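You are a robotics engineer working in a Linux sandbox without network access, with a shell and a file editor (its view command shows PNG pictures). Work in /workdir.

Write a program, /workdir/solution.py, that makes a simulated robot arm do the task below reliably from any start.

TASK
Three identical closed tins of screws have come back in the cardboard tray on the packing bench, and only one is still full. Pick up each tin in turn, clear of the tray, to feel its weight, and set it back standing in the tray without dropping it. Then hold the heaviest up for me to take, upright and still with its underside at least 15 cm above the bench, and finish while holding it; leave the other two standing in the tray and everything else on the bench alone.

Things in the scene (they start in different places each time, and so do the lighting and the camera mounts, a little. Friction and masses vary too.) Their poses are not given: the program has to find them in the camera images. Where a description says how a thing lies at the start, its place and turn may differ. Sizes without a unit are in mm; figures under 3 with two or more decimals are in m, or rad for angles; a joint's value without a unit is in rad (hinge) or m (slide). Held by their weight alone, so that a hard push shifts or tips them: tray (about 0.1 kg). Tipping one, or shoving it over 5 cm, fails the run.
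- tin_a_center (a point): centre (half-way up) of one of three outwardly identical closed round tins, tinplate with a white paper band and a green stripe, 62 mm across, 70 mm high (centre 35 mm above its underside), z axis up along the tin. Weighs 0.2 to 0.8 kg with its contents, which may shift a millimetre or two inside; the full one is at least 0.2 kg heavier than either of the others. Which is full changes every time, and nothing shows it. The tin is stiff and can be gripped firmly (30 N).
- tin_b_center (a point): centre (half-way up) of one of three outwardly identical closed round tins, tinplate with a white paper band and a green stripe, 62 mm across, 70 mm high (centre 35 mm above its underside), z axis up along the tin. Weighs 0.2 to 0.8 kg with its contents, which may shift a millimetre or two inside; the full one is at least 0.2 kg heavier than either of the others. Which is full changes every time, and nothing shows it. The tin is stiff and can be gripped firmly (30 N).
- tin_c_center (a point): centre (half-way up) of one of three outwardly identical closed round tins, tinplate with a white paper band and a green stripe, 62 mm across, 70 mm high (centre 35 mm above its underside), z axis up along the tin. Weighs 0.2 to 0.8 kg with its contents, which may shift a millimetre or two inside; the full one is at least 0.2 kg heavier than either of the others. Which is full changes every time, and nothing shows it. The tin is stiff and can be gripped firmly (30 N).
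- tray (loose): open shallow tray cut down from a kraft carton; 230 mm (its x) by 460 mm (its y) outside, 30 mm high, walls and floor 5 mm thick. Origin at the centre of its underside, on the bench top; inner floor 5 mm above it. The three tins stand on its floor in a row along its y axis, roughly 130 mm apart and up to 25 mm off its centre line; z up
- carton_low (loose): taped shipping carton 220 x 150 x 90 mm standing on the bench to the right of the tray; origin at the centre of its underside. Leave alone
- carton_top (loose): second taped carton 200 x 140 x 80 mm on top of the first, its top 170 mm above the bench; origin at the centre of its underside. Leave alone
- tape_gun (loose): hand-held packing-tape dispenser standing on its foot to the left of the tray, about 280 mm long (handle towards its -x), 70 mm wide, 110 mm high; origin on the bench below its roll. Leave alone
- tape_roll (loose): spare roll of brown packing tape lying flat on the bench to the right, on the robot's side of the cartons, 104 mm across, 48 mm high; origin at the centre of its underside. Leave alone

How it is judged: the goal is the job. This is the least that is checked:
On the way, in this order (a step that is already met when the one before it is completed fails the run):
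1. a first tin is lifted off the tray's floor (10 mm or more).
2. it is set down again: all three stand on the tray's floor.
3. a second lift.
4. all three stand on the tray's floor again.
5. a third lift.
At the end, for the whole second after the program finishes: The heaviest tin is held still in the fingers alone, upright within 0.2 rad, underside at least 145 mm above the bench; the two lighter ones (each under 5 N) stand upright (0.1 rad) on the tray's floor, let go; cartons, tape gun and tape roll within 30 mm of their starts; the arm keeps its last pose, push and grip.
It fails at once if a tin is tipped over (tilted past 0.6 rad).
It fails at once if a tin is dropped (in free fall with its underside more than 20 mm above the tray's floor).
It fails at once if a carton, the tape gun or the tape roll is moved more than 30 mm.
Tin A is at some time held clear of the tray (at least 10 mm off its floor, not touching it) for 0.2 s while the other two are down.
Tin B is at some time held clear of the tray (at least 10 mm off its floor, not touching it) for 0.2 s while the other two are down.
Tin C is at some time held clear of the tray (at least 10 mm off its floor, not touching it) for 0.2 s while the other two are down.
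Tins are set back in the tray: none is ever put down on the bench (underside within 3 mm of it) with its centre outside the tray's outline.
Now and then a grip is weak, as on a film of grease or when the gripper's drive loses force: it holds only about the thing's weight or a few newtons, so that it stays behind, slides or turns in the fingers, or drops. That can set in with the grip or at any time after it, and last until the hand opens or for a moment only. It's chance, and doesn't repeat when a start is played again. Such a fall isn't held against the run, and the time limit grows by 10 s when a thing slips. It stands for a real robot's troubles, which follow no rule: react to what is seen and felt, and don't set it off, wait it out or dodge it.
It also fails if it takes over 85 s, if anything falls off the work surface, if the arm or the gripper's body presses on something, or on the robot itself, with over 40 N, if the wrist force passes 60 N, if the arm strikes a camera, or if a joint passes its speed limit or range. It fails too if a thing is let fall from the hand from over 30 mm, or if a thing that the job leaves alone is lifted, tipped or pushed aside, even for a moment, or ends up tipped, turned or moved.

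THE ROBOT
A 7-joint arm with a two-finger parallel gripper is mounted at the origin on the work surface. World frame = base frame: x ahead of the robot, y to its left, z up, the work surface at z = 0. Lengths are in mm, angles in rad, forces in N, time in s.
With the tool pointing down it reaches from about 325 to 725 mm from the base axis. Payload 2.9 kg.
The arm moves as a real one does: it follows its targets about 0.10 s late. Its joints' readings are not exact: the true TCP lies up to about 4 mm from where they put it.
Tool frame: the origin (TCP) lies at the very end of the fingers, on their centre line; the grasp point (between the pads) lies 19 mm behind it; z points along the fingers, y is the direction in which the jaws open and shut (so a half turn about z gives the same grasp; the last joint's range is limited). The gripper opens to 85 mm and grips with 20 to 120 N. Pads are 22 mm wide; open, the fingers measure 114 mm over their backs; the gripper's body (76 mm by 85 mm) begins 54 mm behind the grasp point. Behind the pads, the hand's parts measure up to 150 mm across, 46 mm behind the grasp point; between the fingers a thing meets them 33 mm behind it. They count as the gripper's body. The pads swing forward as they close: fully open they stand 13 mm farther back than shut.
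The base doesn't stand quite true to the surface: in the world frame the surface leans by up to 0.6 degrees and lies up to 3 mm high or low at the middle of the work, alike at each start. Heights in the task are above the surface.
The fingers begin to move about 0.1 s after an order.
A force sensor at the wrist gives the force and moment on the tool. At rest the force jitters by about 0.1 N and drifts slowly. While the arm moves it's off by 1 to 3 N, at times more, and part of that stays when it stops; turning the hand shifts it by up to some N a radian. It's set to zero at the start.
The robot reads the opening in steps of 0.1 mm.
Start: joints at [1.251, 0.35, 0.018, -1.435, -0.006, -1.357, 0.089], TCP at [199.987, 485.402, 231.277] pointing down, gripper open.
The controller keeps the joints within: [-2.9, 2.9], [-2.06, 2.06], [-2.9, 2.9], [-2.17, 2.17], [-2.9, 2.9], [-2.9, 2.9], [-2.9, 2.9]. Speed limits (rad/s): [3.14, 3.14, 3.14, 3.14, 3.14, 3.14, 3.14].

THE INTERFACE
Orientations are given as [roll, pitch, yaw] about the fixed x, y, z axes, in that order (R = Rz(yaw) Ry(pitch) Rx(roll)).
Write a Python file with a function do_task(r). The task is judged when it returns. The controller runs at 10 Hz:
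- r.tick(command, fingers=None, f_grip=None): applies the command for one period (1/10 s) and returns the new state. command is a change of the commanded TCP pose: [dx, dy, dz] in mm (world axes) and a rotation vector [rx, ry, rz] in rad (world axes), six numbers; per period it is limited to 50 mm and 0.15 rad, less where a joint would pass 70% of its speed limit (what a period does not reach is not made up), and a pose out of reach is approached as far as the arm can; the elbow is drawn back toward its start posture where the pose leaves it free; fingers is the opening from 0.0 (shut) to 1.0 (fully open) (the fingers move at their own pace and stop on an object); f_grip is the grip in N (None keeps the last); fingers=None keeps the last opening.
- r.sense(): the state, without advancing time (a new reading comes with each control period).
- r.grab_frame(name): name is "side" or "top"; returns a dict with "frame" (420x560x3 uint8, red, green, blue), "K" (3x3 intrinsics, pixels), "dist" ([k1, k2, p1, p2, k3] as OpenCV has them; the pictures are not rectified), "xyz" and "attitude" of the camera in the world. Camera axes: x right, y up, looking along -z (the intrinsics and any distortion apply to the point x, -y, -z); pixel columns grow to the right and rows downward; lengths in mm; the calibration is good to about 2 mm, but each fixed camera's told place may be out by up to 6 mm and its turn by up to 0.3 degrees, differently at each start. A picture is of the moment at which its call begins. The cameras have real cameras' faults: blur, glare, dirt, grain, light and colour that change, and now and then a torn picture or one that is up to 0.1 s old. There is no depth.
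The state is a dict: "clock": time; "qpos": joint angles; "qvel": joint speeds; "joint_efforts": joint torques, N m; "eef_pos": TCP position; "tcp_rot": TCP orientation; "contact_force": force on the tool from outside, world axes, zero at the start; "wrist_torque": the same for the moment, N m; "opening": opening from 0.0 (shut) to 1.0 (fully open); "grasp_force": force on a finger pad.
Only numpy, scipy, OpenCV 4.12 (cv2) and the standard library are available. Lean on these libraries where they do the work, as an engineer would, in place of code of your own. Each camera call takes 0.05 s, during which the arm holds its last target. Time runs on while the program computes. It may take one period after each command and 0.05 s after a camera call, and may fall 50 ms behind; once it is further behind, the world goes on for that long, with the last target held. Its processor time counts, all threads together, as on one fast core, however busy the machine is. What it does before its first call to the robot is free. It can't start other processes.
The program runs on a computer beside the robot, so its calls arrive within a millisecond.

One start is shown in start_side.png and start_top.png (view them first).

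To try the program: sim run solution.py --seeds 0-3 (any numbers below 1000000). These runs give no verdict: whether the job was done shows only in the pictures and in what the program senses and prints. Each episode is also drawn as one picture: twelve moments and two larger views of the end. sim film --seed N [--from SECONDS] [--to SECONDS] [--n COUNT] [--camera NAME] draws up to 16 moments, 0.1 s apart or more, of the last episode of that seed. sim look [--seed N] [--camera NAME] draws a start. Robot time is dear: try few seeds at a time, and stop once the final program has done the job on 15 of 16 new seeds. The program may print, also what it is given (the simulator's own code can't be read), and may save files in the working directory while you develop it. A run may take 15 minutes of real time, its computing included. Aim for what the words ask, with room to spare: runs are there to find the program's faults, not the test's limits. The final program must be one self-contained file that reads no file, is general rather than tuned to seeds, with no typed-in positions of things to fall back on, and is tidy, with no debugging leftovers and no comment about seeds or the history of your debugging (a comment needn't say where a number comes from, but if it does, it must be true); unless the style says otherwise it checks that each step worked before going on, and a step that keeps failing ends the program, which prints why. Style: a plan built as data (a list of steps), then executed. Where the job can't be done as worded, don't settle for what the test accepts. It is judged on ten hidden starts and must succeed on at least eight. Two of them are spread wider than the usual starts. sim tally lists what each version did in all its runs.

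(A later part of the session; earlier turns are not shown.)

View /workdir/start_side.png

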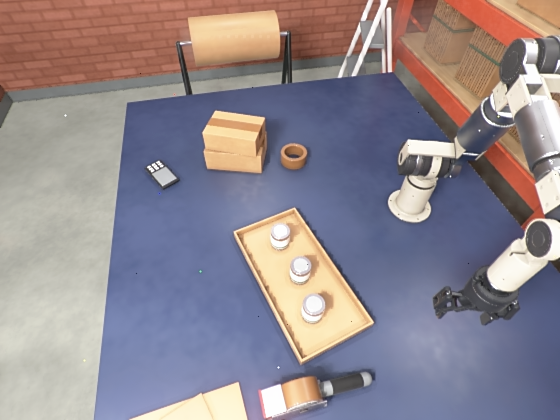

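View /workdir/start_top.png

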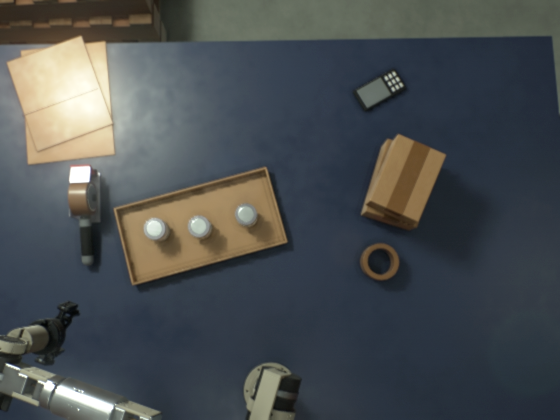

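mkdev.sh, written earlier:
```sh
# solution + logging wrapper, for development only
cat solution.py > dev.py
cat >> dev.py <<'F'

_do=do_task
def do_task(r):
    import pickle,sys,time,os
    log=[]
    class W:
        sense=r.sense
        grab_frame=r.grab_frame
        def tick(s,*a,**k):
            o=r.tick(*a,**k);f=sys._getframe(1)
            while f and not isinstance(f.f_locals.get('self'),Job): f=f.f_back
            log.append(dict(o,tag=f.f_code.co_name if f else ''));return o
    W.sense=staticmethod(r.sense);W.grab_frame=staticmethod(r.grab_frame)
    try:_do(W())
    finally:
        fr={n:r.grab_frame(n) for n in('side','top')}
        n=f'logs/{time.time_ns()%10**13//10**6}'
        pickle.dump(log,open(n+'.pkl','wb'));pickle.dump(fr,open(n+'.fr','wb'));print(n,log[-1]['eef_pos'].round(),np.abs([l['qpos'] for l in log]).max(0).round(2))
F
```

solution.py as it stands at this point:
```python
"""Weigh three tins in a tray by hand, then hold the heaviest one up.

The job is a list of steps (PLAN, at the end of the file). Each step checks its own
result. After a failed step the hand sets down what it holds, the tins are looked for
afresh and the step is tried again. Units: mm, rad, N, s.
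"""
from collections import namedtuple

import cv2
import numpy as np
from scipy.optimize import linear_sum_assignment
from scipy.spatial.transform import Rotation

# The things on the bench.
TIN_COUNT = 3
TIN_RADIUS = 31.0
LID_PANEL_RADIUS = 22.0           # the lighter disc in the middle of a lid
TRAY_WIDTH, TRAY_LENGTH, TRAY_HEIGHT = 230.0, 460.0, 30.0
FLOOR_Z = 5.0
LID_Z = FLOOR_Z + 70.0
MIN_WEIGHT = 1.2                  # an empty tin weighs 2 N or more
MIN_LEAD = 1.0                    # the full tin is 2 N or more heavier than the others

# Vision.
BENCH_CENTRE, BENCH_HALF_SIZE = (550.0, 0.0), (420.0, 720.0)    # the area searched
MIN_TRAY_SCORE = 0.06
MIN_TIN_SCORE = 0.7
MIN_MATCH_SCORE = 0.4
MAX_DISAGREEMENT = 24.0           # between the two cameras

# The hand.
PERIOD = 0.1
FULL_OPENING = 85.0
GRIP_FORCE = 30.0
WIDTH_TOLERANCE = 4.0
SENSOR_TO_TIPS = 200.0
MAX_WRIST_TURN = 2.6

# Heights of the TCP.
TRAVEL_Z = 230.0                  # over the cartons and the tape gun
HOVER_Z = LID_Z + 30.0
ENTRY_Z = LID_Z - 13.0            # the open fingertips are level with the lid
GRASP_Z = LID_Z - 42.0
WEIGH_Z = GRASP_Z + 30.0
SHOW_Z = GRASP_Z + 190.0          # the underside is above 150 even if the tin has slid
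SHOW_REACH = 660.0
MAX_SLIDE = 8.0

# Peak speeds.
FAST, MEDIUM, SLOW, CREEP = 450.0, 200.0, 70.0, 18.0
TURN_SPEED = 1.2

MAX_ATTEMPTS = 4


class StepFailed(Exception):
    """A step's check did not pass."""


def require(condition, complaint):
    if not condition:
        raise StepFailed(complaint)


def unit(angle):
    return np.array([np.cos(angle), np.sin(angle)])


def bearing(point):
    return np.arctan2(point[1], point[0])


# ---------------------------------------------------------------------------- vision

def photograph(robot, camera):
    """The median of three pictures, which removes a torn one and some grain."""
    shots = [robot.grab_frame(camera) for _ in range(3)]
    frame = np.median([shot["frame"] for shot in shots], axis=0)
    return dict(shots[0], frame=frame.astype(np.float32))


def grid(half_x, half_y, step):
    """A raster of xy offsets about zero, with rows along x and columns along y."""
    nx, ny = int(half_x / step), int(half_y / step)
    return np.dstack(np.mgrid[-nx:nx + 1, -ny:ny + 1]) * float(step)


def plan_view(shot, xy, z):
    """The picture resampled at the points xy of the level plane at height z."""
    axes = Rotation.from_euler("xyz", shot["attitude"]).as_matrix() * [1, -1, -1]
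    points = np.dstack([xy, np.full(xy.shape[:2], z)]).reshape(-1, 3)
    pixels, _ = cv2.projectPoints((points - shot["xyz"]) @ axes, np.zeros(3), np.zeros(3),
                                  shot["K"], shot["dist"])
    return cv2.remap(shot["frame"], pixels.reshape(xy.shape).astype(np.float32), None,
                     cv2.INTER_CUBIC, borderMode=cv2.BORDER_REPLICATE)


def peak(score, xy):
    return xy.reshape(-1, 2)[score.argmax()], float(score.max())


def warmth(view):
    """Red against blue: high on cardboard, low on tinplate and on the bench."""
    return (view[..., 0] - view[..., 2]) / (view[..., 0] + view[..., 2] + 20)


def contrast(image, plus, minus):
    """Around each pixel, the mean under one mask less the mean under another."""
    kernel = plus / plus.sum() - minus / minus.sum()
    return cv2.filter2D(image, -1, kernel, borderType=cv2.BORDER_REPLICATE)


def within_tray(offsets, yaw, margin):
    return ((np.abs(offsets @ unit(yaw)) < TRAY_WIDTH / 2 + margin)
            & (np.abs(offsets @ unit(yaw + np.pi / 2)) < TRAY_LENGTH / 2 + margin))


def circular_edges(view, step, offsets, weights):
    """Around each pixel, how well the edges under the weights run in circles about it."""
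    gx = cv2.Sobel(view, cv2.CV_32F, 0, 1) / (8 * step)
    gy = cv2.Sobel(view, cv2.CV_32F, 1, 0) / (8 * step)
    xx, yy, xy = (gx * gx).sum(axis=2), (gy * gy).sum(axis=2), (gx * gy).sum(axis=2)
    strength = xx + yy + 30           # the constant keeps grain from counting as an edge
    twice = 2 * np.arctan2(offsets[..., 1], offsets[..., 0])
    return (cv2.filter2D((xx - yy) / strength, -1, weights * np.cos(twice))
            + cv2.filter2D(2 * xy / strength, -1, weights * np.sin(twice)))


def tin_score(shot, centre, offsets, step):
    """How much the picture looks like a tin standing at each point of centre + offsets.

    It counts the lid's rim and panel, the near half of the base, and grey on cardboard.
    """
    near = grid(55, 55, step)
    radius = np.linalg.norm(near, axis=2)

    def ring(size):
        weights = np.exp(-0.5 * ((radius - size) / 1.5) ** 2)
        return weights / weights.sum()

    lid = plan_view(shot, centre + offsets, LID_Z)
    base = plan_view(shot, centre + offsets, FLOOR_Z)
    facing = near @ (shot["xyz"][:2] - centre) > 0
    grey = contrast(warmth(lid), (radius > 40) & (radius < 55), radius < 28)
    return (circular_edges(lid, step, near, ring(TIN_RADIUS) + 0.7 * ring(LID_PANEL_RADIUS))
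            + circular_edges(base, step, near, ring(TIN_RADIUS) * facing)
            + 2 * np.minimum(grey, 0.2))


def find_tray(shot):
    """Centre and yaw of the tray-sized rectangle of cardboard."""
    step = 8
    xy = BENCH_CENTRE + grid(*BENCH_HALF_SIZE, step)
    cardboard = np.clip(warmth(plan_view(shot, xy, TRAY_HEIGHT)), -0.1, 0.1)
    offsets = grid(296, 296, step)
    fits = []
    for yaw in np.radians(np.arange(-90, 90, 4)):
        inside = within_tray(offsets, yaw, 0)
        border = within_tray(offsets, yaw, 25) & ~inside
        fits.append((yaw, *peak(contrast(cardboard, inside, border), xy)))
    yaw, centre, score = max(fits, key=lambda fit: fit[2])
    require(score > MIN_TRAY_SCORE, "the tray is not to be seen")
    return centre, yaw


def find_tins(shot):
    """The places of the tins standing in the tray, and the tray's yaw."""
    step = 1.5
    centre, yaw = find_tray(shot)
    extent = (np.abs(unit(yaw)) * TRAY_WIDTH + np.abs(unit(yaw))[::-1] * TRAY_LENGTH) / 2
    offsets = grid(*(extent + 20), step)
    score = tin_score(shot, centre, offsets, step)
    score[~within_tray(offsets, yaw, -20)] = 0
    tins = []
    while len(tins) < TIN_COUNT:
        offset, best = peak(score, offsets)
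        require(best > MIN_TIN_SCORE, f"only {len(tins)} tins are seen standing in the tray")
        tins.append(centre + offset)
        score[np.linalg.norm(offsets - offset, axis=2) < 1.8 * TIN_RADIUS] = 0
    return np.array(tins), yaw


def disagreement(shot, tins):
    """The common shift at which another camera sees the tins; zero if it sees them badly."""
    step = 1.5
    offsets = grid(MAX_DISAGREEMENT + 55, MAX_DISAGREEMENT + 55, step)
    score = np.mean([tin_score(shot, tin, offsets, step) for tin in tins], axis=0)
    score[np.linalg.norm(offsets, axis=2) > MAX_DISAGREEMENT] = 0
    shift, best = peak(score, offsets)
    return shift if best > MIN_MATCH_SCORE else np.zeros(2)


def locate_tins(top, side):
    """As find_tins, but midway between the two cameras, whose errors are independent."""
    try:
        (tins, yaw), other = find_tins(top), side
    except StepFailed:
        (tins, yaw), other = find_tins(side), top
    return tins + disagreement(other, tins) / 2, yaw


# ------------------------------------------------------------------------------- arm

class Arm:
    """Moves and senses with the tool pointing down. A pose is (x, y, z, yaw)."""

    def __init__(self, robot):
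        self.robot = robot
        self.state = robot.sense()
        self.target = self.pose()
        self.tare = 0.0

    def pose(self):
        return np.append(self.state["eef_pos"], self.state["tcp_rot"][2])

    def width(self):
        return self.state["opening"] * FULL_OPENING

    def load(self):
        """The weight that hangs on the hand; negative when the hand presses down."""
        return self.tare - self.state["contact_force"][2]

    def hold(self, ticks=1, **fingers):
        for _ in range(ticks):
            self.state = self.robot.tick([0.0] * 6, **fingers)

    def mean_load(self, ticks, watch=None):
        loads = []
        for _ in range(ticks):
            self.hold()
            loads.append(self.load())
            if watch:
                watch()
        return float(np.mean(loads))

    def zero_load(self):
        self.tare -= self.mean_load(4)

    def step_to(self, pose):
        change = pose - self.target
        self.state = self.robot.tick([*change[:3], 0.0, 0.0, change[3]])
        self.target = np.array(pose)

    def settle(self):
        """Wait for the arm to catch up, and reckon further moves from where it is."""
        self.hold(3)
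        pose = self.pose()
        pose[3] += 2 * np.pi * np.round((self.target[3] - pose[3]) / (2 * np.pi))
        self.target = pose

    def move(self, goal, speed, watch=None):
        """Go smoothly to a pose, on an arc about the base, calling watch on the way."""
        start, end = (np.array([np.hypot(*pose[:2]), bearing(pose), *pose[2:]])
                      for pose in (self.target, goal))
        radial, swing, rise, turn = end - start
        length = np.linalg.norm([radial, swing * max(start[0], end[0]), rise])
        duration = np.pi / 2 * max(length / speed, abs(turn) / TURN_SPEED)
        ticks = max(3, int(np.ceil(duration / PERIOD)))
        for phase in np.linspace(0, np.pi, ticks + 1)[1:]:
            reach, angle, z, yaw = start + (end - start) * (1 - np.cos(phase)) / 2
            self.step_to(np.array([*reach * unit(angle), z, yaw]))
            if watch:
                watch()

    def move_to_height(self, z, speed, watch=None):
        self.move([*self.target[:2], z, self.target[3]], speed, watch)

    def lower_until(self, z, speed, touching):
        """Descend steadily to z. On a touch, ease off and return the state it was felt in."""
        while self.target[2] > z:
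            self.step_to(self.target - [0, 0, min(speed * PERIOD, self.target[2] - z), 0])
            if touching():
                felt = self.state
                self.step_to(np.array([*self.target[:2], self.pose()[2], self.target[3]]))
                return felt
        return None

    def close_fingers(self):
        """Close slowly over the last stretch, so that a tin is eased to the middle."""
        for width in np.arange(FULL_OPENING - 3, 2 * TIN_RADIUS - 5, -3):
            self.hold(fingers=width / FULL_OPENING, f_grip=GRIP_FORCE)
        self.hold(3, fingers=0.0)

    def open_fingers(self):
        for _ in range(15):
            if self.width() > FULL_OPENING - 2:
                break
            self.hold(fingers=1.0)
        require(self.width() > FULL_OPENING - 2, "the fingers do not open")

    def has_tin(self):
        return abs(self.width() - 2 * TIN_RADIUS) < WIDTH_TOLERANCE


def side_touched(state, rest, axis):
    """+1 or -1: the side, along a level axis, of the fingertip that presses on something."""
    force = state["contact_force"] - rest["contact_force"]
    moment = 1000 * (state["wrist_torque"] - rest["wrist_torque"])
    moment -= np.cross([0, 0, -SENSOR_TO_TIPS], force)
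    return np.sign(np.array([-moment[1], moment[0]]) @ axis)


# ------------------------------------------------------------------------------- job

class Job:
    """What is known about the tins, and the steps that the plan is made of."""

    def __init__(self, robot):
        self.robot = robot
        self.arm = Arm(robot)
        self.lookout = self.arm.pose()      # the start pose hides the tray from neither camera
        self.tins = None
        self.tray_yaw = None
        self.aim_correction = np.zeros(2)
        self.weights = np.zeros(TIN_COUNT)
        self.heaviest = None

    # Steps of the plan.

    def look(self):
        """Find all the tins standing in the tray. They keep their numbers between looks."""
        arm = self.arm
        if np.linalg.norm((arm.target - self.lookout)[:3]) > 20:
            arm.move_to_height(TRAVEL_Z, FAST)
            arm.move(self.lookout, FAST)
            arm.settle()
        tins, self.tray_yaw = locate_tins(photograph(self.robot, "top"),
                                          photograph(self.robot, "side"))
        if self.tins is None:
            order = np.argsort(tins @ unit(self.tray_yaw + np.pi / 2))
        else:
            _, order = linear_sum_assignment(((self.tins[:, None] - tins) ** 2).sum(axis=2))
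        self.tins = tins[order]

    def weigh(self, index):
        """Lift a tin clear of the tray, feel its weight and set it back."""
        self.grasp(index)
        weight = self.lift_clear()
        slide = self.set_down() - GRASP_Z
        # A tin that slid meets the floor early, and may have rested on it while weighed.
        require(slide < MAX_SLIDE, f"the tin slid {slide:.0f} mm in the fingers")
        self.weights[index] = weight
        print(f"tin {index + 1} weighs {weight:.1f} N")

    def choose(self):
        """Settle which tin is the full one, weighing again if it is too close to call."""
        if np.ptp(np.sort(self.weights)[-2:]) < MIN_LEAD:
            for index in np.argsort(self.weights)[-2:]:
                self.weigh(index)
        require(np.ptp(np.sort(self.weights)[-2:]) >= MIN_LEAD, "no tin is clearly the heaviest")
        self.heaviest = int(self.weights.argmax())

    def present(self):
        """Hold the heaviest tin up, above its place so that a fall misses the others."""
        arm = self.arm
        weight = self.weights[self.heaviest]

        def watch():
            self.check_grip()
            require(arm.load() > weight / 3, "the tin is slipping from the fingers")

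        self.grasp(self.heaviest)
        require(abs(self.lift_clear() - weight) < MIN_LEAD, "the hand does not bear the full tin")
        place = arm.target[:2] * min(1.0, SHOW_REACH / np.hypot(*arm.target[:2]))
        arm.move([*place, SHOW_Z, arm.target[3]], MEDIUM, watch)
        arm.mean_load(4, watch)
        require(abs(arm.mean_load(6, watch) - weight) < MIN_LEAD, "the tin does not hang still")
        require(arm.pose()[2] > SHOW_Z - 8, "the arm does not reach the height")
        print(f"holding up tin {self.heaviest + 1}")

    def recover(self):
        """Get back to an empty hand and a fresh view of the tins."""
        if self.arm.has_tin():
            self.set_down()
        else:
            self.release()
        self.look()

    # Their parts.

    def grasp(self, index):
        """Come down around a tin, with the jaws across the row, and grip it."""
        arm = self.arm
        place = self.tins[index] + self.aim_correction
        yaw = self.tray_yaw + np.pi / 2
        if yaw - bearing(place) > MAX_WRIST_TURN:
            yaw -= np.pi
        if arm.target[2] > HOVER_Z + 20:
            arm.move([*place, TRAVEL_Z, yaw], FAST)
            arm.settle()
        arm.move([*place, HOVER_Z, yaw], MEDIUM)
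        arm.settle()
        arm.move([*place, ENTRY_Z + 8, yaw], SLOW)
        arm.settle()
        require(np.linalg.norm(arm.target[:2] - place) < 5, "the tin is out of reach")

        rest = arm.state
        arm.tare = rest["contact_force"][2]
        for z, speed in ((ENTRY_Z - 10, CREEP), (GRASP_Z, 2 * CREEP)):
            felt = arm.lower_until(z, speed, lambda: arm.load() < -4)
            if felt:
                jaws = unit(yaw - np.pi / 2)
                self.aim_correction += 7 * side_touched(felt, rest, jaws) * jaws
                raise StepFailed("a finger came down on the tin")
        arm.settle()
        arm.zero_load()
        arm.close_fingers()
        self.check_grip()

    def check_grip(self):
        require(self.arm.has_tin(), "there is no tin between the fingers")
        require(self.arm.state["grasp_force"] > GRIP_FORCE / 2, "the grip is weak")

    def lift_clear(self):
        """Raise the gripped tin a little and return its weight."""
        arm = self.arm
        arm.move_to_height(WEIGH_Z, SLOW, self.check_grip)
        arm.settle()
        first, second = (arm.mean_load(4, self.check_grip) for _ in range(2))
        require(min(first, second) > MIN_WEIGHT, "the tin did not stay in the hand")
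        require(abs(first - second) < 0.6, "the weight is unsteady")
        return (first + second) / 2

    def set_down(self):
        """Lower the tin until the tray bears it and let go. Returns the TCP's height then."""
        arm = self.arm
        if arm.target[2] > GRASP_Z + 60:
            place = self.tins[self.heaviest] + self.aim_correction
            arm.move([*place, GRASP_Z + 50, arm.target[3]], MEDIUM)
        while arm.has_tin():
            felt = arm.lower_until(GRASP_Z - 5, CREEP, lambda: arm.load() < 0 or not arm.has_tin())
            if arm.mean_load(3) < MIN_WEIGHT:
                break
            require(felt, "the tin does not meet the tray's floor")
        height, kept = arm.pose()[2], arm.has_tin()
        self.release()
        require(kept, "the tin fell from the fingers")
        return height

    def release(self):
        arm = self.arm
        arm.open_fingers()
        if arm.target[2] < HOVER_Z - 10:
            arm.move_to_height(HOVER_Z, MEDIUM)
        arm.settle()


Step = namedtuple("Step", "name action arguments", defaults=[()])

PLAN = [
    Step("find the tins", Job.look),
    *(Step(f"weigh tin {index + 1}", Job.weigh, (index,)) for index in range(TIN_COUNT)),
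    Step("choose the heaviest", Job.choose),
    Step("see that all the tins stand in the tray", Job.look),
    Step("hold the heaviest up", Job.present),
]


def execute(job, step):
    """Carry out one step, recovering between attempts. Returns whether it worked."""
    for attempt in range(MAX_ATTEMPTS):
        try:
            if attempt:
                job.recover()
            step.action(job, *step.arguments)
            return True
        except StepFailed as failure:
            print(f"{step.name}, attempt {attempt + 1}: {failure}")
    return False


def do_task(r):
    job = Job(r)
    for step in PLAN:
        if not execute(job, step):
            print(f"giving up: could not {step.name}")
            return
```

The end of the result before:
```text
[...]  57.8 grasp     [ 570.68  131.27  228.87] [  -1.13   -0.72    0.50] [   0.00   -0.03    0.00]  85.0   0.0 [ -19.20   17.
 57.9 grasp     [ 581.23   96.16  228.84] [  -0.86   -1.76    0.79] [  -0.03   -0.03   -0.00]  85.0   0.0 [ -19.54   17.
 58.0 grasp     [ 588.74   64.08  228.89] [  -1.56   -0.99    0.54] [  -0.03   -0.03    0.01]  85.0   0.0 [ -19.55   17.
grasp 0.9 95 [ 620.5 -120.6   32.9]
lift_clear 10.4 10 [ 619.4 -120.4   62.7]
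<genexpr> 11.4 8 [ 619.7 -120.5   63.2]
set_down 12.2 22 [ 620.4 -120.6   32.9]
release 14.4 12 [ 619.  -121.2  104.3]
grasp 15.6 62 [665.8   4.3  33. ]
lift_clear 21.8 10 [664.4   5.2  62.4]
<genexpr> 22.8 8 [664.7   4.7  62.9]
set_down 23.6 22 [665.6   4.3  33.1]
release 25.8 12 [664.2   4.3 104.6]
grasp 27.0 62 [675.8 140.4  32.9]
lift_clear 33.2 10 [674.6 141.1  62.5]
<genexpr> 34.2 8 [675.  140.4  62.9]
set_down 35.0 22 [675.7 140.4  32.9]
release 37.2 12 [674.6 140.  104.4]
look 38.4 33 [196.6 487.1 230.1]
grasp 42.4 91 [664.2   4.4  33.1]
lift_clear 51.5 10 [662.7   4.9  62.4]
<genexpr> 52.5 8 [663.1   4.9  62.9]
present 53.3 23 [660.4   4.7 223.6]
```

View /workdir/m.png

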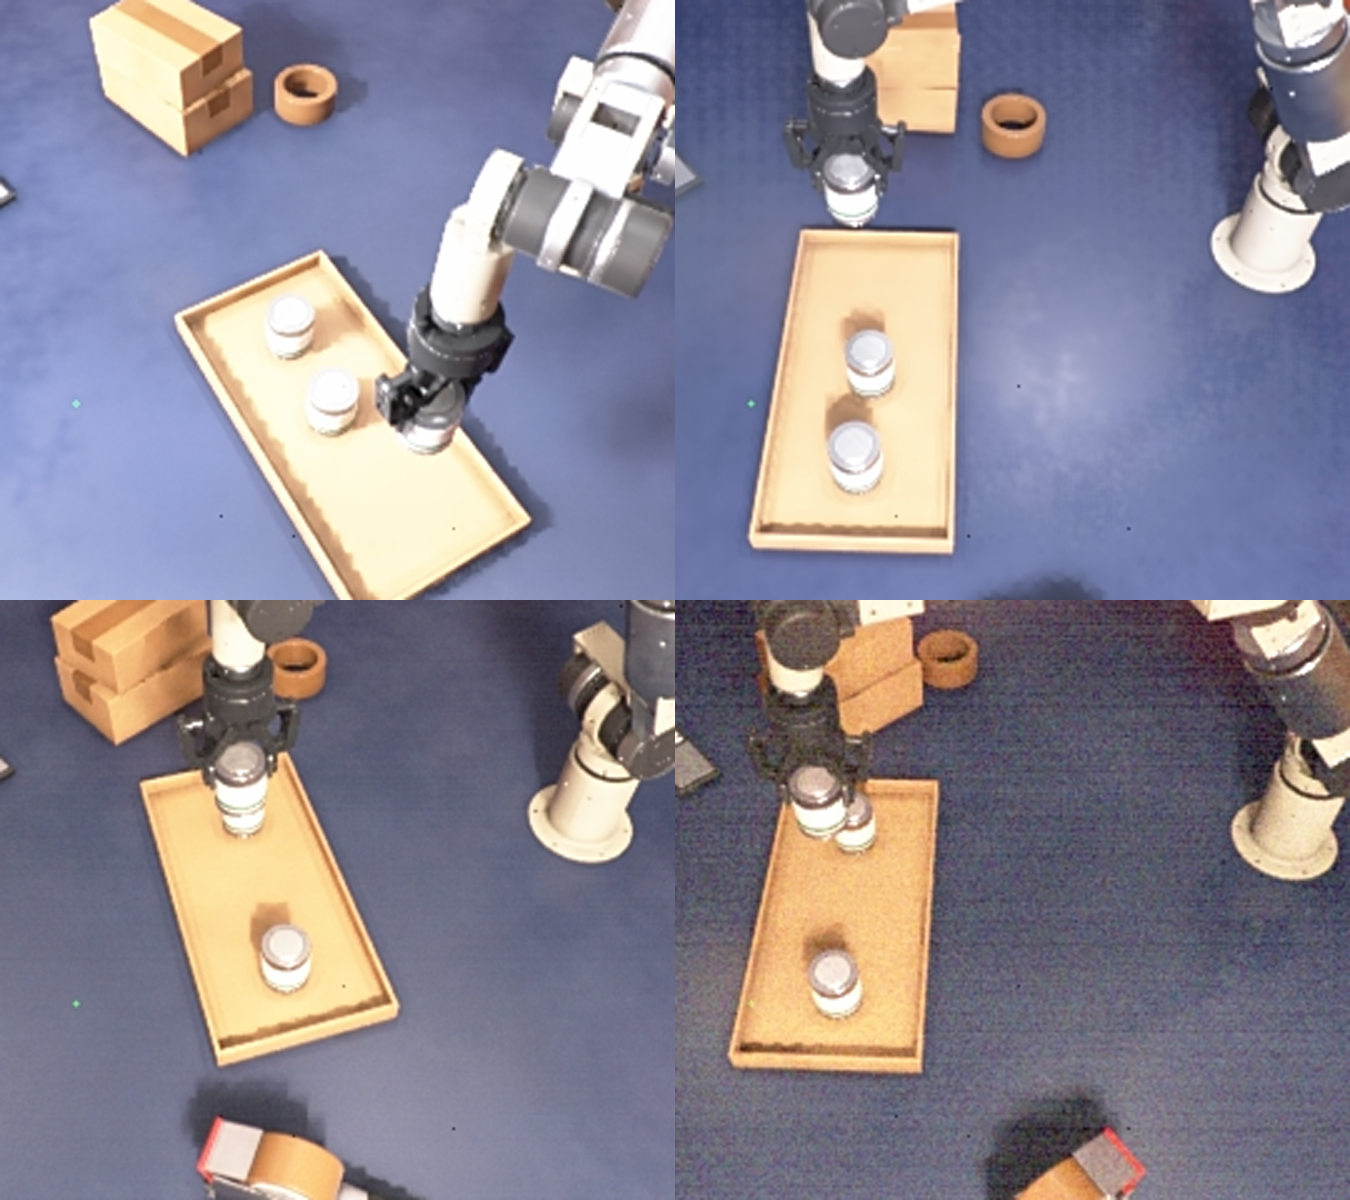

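```bash
cd /workdir; python3 - <<'E'
s=open('solution.py').read()
def rep(a,b):
    global s
    assert s.count(a)==1,a
    s=s.replace(a,b)
old=s[s.index("def tin_score("):s.index("def find_tray(")]
rep(old,'''def outline_score(shot, centre, offsets, step, lift=0.0):
    """How well a tin's lid and the near half of its base fit at each of centre + offsets."""
    near = grid(38, 38, step)

    def ring(radius):
        weights = np.exp(-0.5 * ((np.linalg.norm(near, axis=2) - radius) / 1.5) ** 2)
        return weights / weights.sum()

    lid = plan_view(shot, centre + offsets, LID_Z + lift)
    base = plan_view(shot, centre + offsets, FLOOR_Z + lift)
    facing = near @ (shot["xyz"][:2] - centre) > 0
    return (circular_edges(lid, step, near, ring(TIN_RADIUS) + 0.7 * ring(LID_PANEL_RADIUS))
            + circular_edges(base, step, near, ring(TIN_RADIUS) * facing))


def standing_score(shot, centre, offsets, step):
    """The outline score, with a bonus for a grey disc surrounded by cardboard."""
    radius = np.linalg.norm(grid(55, 55, step), axis=2)
    grey = contrast(warmth(plan_view(shot, centre + offsets, LID_Z)),
                    (radius > 40) & (radius < 55), radius < 28)
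    return outline_score(shot, centre, offsets, step) + 2 * np.minimum(grey, 0.2)


''')
s=s.replace("tin_score(","standing_score(")
rep('''    return tins + disagreement(other, tins) / 2, yaw
''','''    return tins + disagreement(other, tins) / 2, yaw


def seen_sag(shot, tcp):
    """How far below its proper place in the hand the tin appears; None if it is badly seen."""
    step, lift = 1.5, tcp[2] - GRASP_Z
    to_camera = shot["xyz"] - [*tcp[:2], LID_Z + lift]
    distance = np.linalg.norm(to_camera[:2])
    offsets = grid(85, 85, step)
    along = offsets @ to_camera[:2] / distance
    across = offsets @ unit(bearing(to_camera) + np.pi / 2)
    score = outline_score(shot, tcp[:2], offsets, step, lift)
    score[(np.abs(across) > 14) | (along < -14) | (along > 45)] = 0
    sag = along.flat[score.argmax()] * to_camera[2] / distance
    print("SAG", round(sag, 1), round(float(score.max()), 2), round(across.flat[score.argmax()], 1))
    return sag if score.max() > MIN_HELD_SCORE else None
''')
rep("MIN_MATCH_SCORE = 0.4\n","MIN_MATCH_SCORE = 0.4\nMIN_HELD_SCORE = 0.6\n")
rep("from collections import namedtuple\n","from collections import namedtuple\nfrom contextlib import suppress\n")
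rep("SHOW_REACH = 660.0\n","EASY_REACH = 660.0                # the arm is kept within this radius while high up\n")
rep('''# ---------------------------------------------------------------------------- vision''','''def within_easy_reach(place):
    return place * min(1.0, EASY_REACH / np.hypot(*place))


# ---------------------------------------------------------------------------- vision''')
rep('''        self.tray_yaw = None
''','''        self.tray_yaw = None
        self.tins_disturbed = True          # one may no longer be where it was seen
''')
rep('''            arm.move_to_height(TRAVEL_Z, FAST)
''','''            arm.move([*within_easy_reach(arm.target[:2]), TRAVEL_Z, arm.target[3]], FAST)
''')
rep('''        if np.linalg.norm((arm.target - self.lookout)[:3]) > 20:
''','''        self.tins_disturbed = True
        if np.linalg.norm((arm.target - self.lookout)[:3]) > 20:
''')
rep('''        self.tins = tins[order]
''','''        self.tins = tins[order]
        self.tins_disturbed = False
''')
rep('''        slide = self.set_down() - GRASP_Z
        # A tin that slid meets the floor early, and may have rested on it while weighed.
        require(slide < MAX_SLIDE, f"the tin slid {slide:.0f} mm in the fingers")
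''','''        self.set_down()
''')
old=s[s.index("        self.grasp(self.heaviest)\n"):s.index("    # Their parts.")]
rep(old,'''        self.grasp(self.heaviest)
        before = seen_sag(photograph(self.robot, "side"), arm.pose()[:3])
        require(abs(self.lift_clear() - weight) < MIN_LEAD, "the hand does not bear the full tin")
        arm.move([*within_easy_reach(arm.target[:2]), SHOW_Z, arm.target[3]], MEDIUM, watch)
        arm.mean_load(5, watch)
        require(arm.pose()[2] > SHOW_Z - 8, "the arm does not reach the height")
        after = seen_sag(photograph(self.robot, "side"), arm.pose()[:3])
        if before is not None and after is not None:
            require(after - before < 1000+MAX_SLIDE, "the tin has slid down in the fingers")
        require(abs(arm.mean_load(4, watch) - weight) < MIN_LEAD, "the tin does not hang still")
        print(f"holding up tin {self.heaviest + 1}")

    def recover(self):
        """Get back to an empty hand and known places for the tins."""
        if self.arm.has_tin():
            with suppress(StepFailed):
                self.set_down()
        self.release()
        if self.tins_disturbed:
            self.look()

''')
rep("arm.move([*place, TRAVEL_Z, yaw], FAST)","arm.move([*within_easy_reach(place), TRAVEL_Z, yaw], FAST)")
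rep('''        rest = arm.state
''','''        self.tins_disturbed = True
        rest = arm.state
''')
old=s[s.index("    def set_down("):s.index("Step = namedtuple")]
rep(old,'''    def set_down(self):
        """Lower the tin until the tray bears it, and let go."""
        arm = self.arm

        def still_held():
            require(arm.has_tin(), "the tin fell from the fingers")

        if arm.target[2] > GRASP_Z + 60:
            arm.move([*self.pick_up_place, GRASP_Z + 50, arm.target[3]], MEDIUM, still_held)
        while True:
            felt = arm.lower_until(GRASP_Z - 5, CREEP, lambda: arm.load() < 0 or not arm.has_tin())
            if arm.mean_load(3, still_held) < MIN_WEIGHT:
                break
            require(felt, "the tin does not meet the tray's floor")
        slide = arm.pose()[2] - GRASP_Z
        self.release()
        # A tin that slid meets the floor early, and may have rested on it while weighed.
        require(slide < MAX_SLIDE, f"the tin slid {slide:.0f} mm in the fingers")
        self.tins_disturbed = False

    def release(self):
        """Open the hand and raise it above the tins."""
        arm = self.arm
        arm.open_fingers()
        if arm.target[2] < HOVER_Z - 10:
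            arm.move_to_height(HOVER_Z, MEDIUM)
            arm.settle()


''')
rep("        arm.zero_load()\n","        self.pick_up_place = place\n        arm.zero_load()\n")
rep("        self.weights = np.zeros","        self.pick_up_place = None\n        self.weights = np.zeros")
open('solution.py','w').write(s)
E
cp solution.py reach.py; cat >> reach.py <<'E'
def do_task(r):
    a=Arm(r)
    for p in ([660,0,230,1.57],[690,0,105,1.57],[725,0,105,1.57],[750,0,105,1.57],[660,0,230,1.57],[330,-150,230,1.8],[320,-100,105,1.8]):
        a.move(p,FAST);a.settle();print(p,a.pose().round(1),a.state['tcp_rot'].round(3),a.state['qpos'].round(2))
E
sim run reach.py --seeds 3; sh mkdev.sh; sim run dev.py --seeds 5-10
```

```text
seed 3: ran (9.9 s)
  peaks (forces smoothed over 0.04 s; joint_speed as a share of its limit): {'wrist_N': 2.39, 'joint_speed': 0.34}
  printed:
    [660, 0, 230, 1.57] [664.3  -1.1 232.9   1.6] [ 3.141 -0.     1.566] [ 0.03  0.7   0.08 -0.88 -0.05 -1.56 -1.48]
    [690, 0, 105, 1.57] [690.6  -0.9 105.9   1.6] [3.14  0.    1.567] [ 0.02  0.82  0.09 -1.   -0.07 -1.32 -1.47]
    [725, 0, 105, 1.57] [723.8   0.8 103.5   1.6] [-3.141  0.     1.571] [ 0.01  0.91  0.13 -0.83 -0.11 -1.4  -1.46]
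    [750, 0, 105, 1.57] [750.4  -1.7 105.6   1.6] [3.141 0.    1.567] [-0.    1.    0.18 -0.65 -0.15 -1.49 -1.46]
    [660, 0, 230, 1.57] [660.3   3.6 228.    1.6] [-3.138e+00  1.000e-03  1.576e+00] [ 0.01  0.68  0.13 -0.92 -0.08 -1.54 -1.46]
    [330, -150, 230, 1.8] [ 328.5 -154.   232.2    1.8] [ 3.141e+00 -1.000e-03  1.789e+00] [-0.2  -0.01 -0.12 -1.86  0.   -1.29 -2.11]
    [320, -100, 105, 1.8] [322.6 -96.6 105.8   1.8] [3.139e+00 3.000e-03 1.815e+00] [-0.08  0.07 -0.08 -2.14  0.01 -0.92 -1.98]
seed 3 drawn, picture: /workdir/pics/film_12_3.png
1 run
seed 5: ran (56.47 s, 0.77 s of it while the program computed)
  peaks (forces smoothed over 0.04 s; joint_speed as a share of its limit): {'wrist_N': 12.5, 'joint_speed': 0.29}
  printed:
    tin 1 weighs 7.4 N
    tin 2 weighs 2.6 N
    tin 3 weighs 2.7 N
    SAG 13.3 0.86 -6.6
    SAG 1.7 1.17 -2.9
    holding up tin 1
    logs/7701777 [597. -68. 223.] [1.25 0.85 0.14 1.46 0.09 1.54 1.51]
seed 6: ran (55.86 s, 0.76 s of it while the program computed)
  peaks (forces smoothed over 0.04 s; joint_speed as a share of its limit): {'wrist_N': 8.46, 'joint_speed': 0.33}
  printed:
    tin 1 weighs 2.5 N
    tin 2 weighs 4.1 N
    tin 3 weighs 7.1 N
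    SAG 4.7 0.89 -1.1
    SAG 1.7 0.99 0.2
    holding up tin 3
    logs/7697352 [583. 127. 223.] [1.25 0.75 0.14 1.47 0.05 1.5  1.68]
seed 7: ran (60.98 s, 0.88 s of it while the program computed)
  peaks (forces smoothed over 0.04 s; joint_speed as a share of its limit): {'wrist_N': 11.15, 'joint_speed': 0.34}
  printed:
    weigh tin 1, attempt 1: the grip is weak
    tin 1 weighs 3.9 N
    tin 2 weighs 7.1 N
    tin 3 weighs 3.1 N
    SAG 3.6 0.69 -2.7
    SAG 2.5 0.84 -1.2
    holding up tin 2
    logs/7711769 [557. 197. 223.] [1.25 0.77 0.14 1.71 0.07 1.5  1.2 ]
seed 8: ran (53.92 s, 0.82 s of it while the program computed)
  peaks (forces smoothed over 0.04 s; joint_speed as a share of its limit): {'wrist_N': 12.05, 'joint_speed': 0.47}
  printed:
    tin 1 weighs 4.0 N
    tin 2 weighs 2.5 N
    tin 3 weighs 6.6 N
    SAG 10.7 0.73 7.5
    SAG 2.5 0.77 7.2
    holding up tin 3
    logs/7689253 [470. 188. 224.] [1.25 0.6  0.11 1.8  0.04 1.39 1.79]
seed 9: ran (55.34 s, 0.74 s of it while the program computed)
  peaks (forces smoothed over 0.04 s; joint_speed as a share of its limit): {'wrist_N': 11.1, 'joint_speed': 0.41}
  printed:
    tin 1 weighs 3.7 N
    tin 2 weighs 7.6 N
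    tin 3 weighs 2.7 N
    SAG 6.6 0.75 -5.4
    SAG 13.3 0.83 3.1
    holding up tin 2
    logs/7839444 [563.  16. 223.] [1.25 0.72 0.12 1.61 0.04 1.48 1.83]
seed 10: ran (58.24 s, 0.74 s of it while the program computed)
  peaks (forces smoothed over 0.04 s; joint_speed as a share of its limit): {'wrist_N': 10.82, 'joint_speed': 0.27}
  printed:
    tin 1 weighs 7.1 N
    tin 2 weighs 2.6 N
    tin 3 weighs 2.8 N
    SAG 3.0 1.0 -2.7
    SAG 2.4 0.79 -2.7
    holding up tin 1
    logs/7843236 [ 562. -247.  223.] [1.25 0.73 0.18 1.47 0.06 1.48 1.74]
seed 5 drawn, picture: /workdir/pics/film_18_5.png
seed 6 drawn, picture: /workdir/pics/film_18_6.png
seed 7 drawn, picture: /workdir/pics/film_18_7.png
seed 8 drawn, picture: /workdir/pics/film_18_8.png
seed 9 drawn, picture: /workdir/pics/film_18_9.png
seed 10 drawn, picture: /workdir/pics/film_18_10.png
6 run
```

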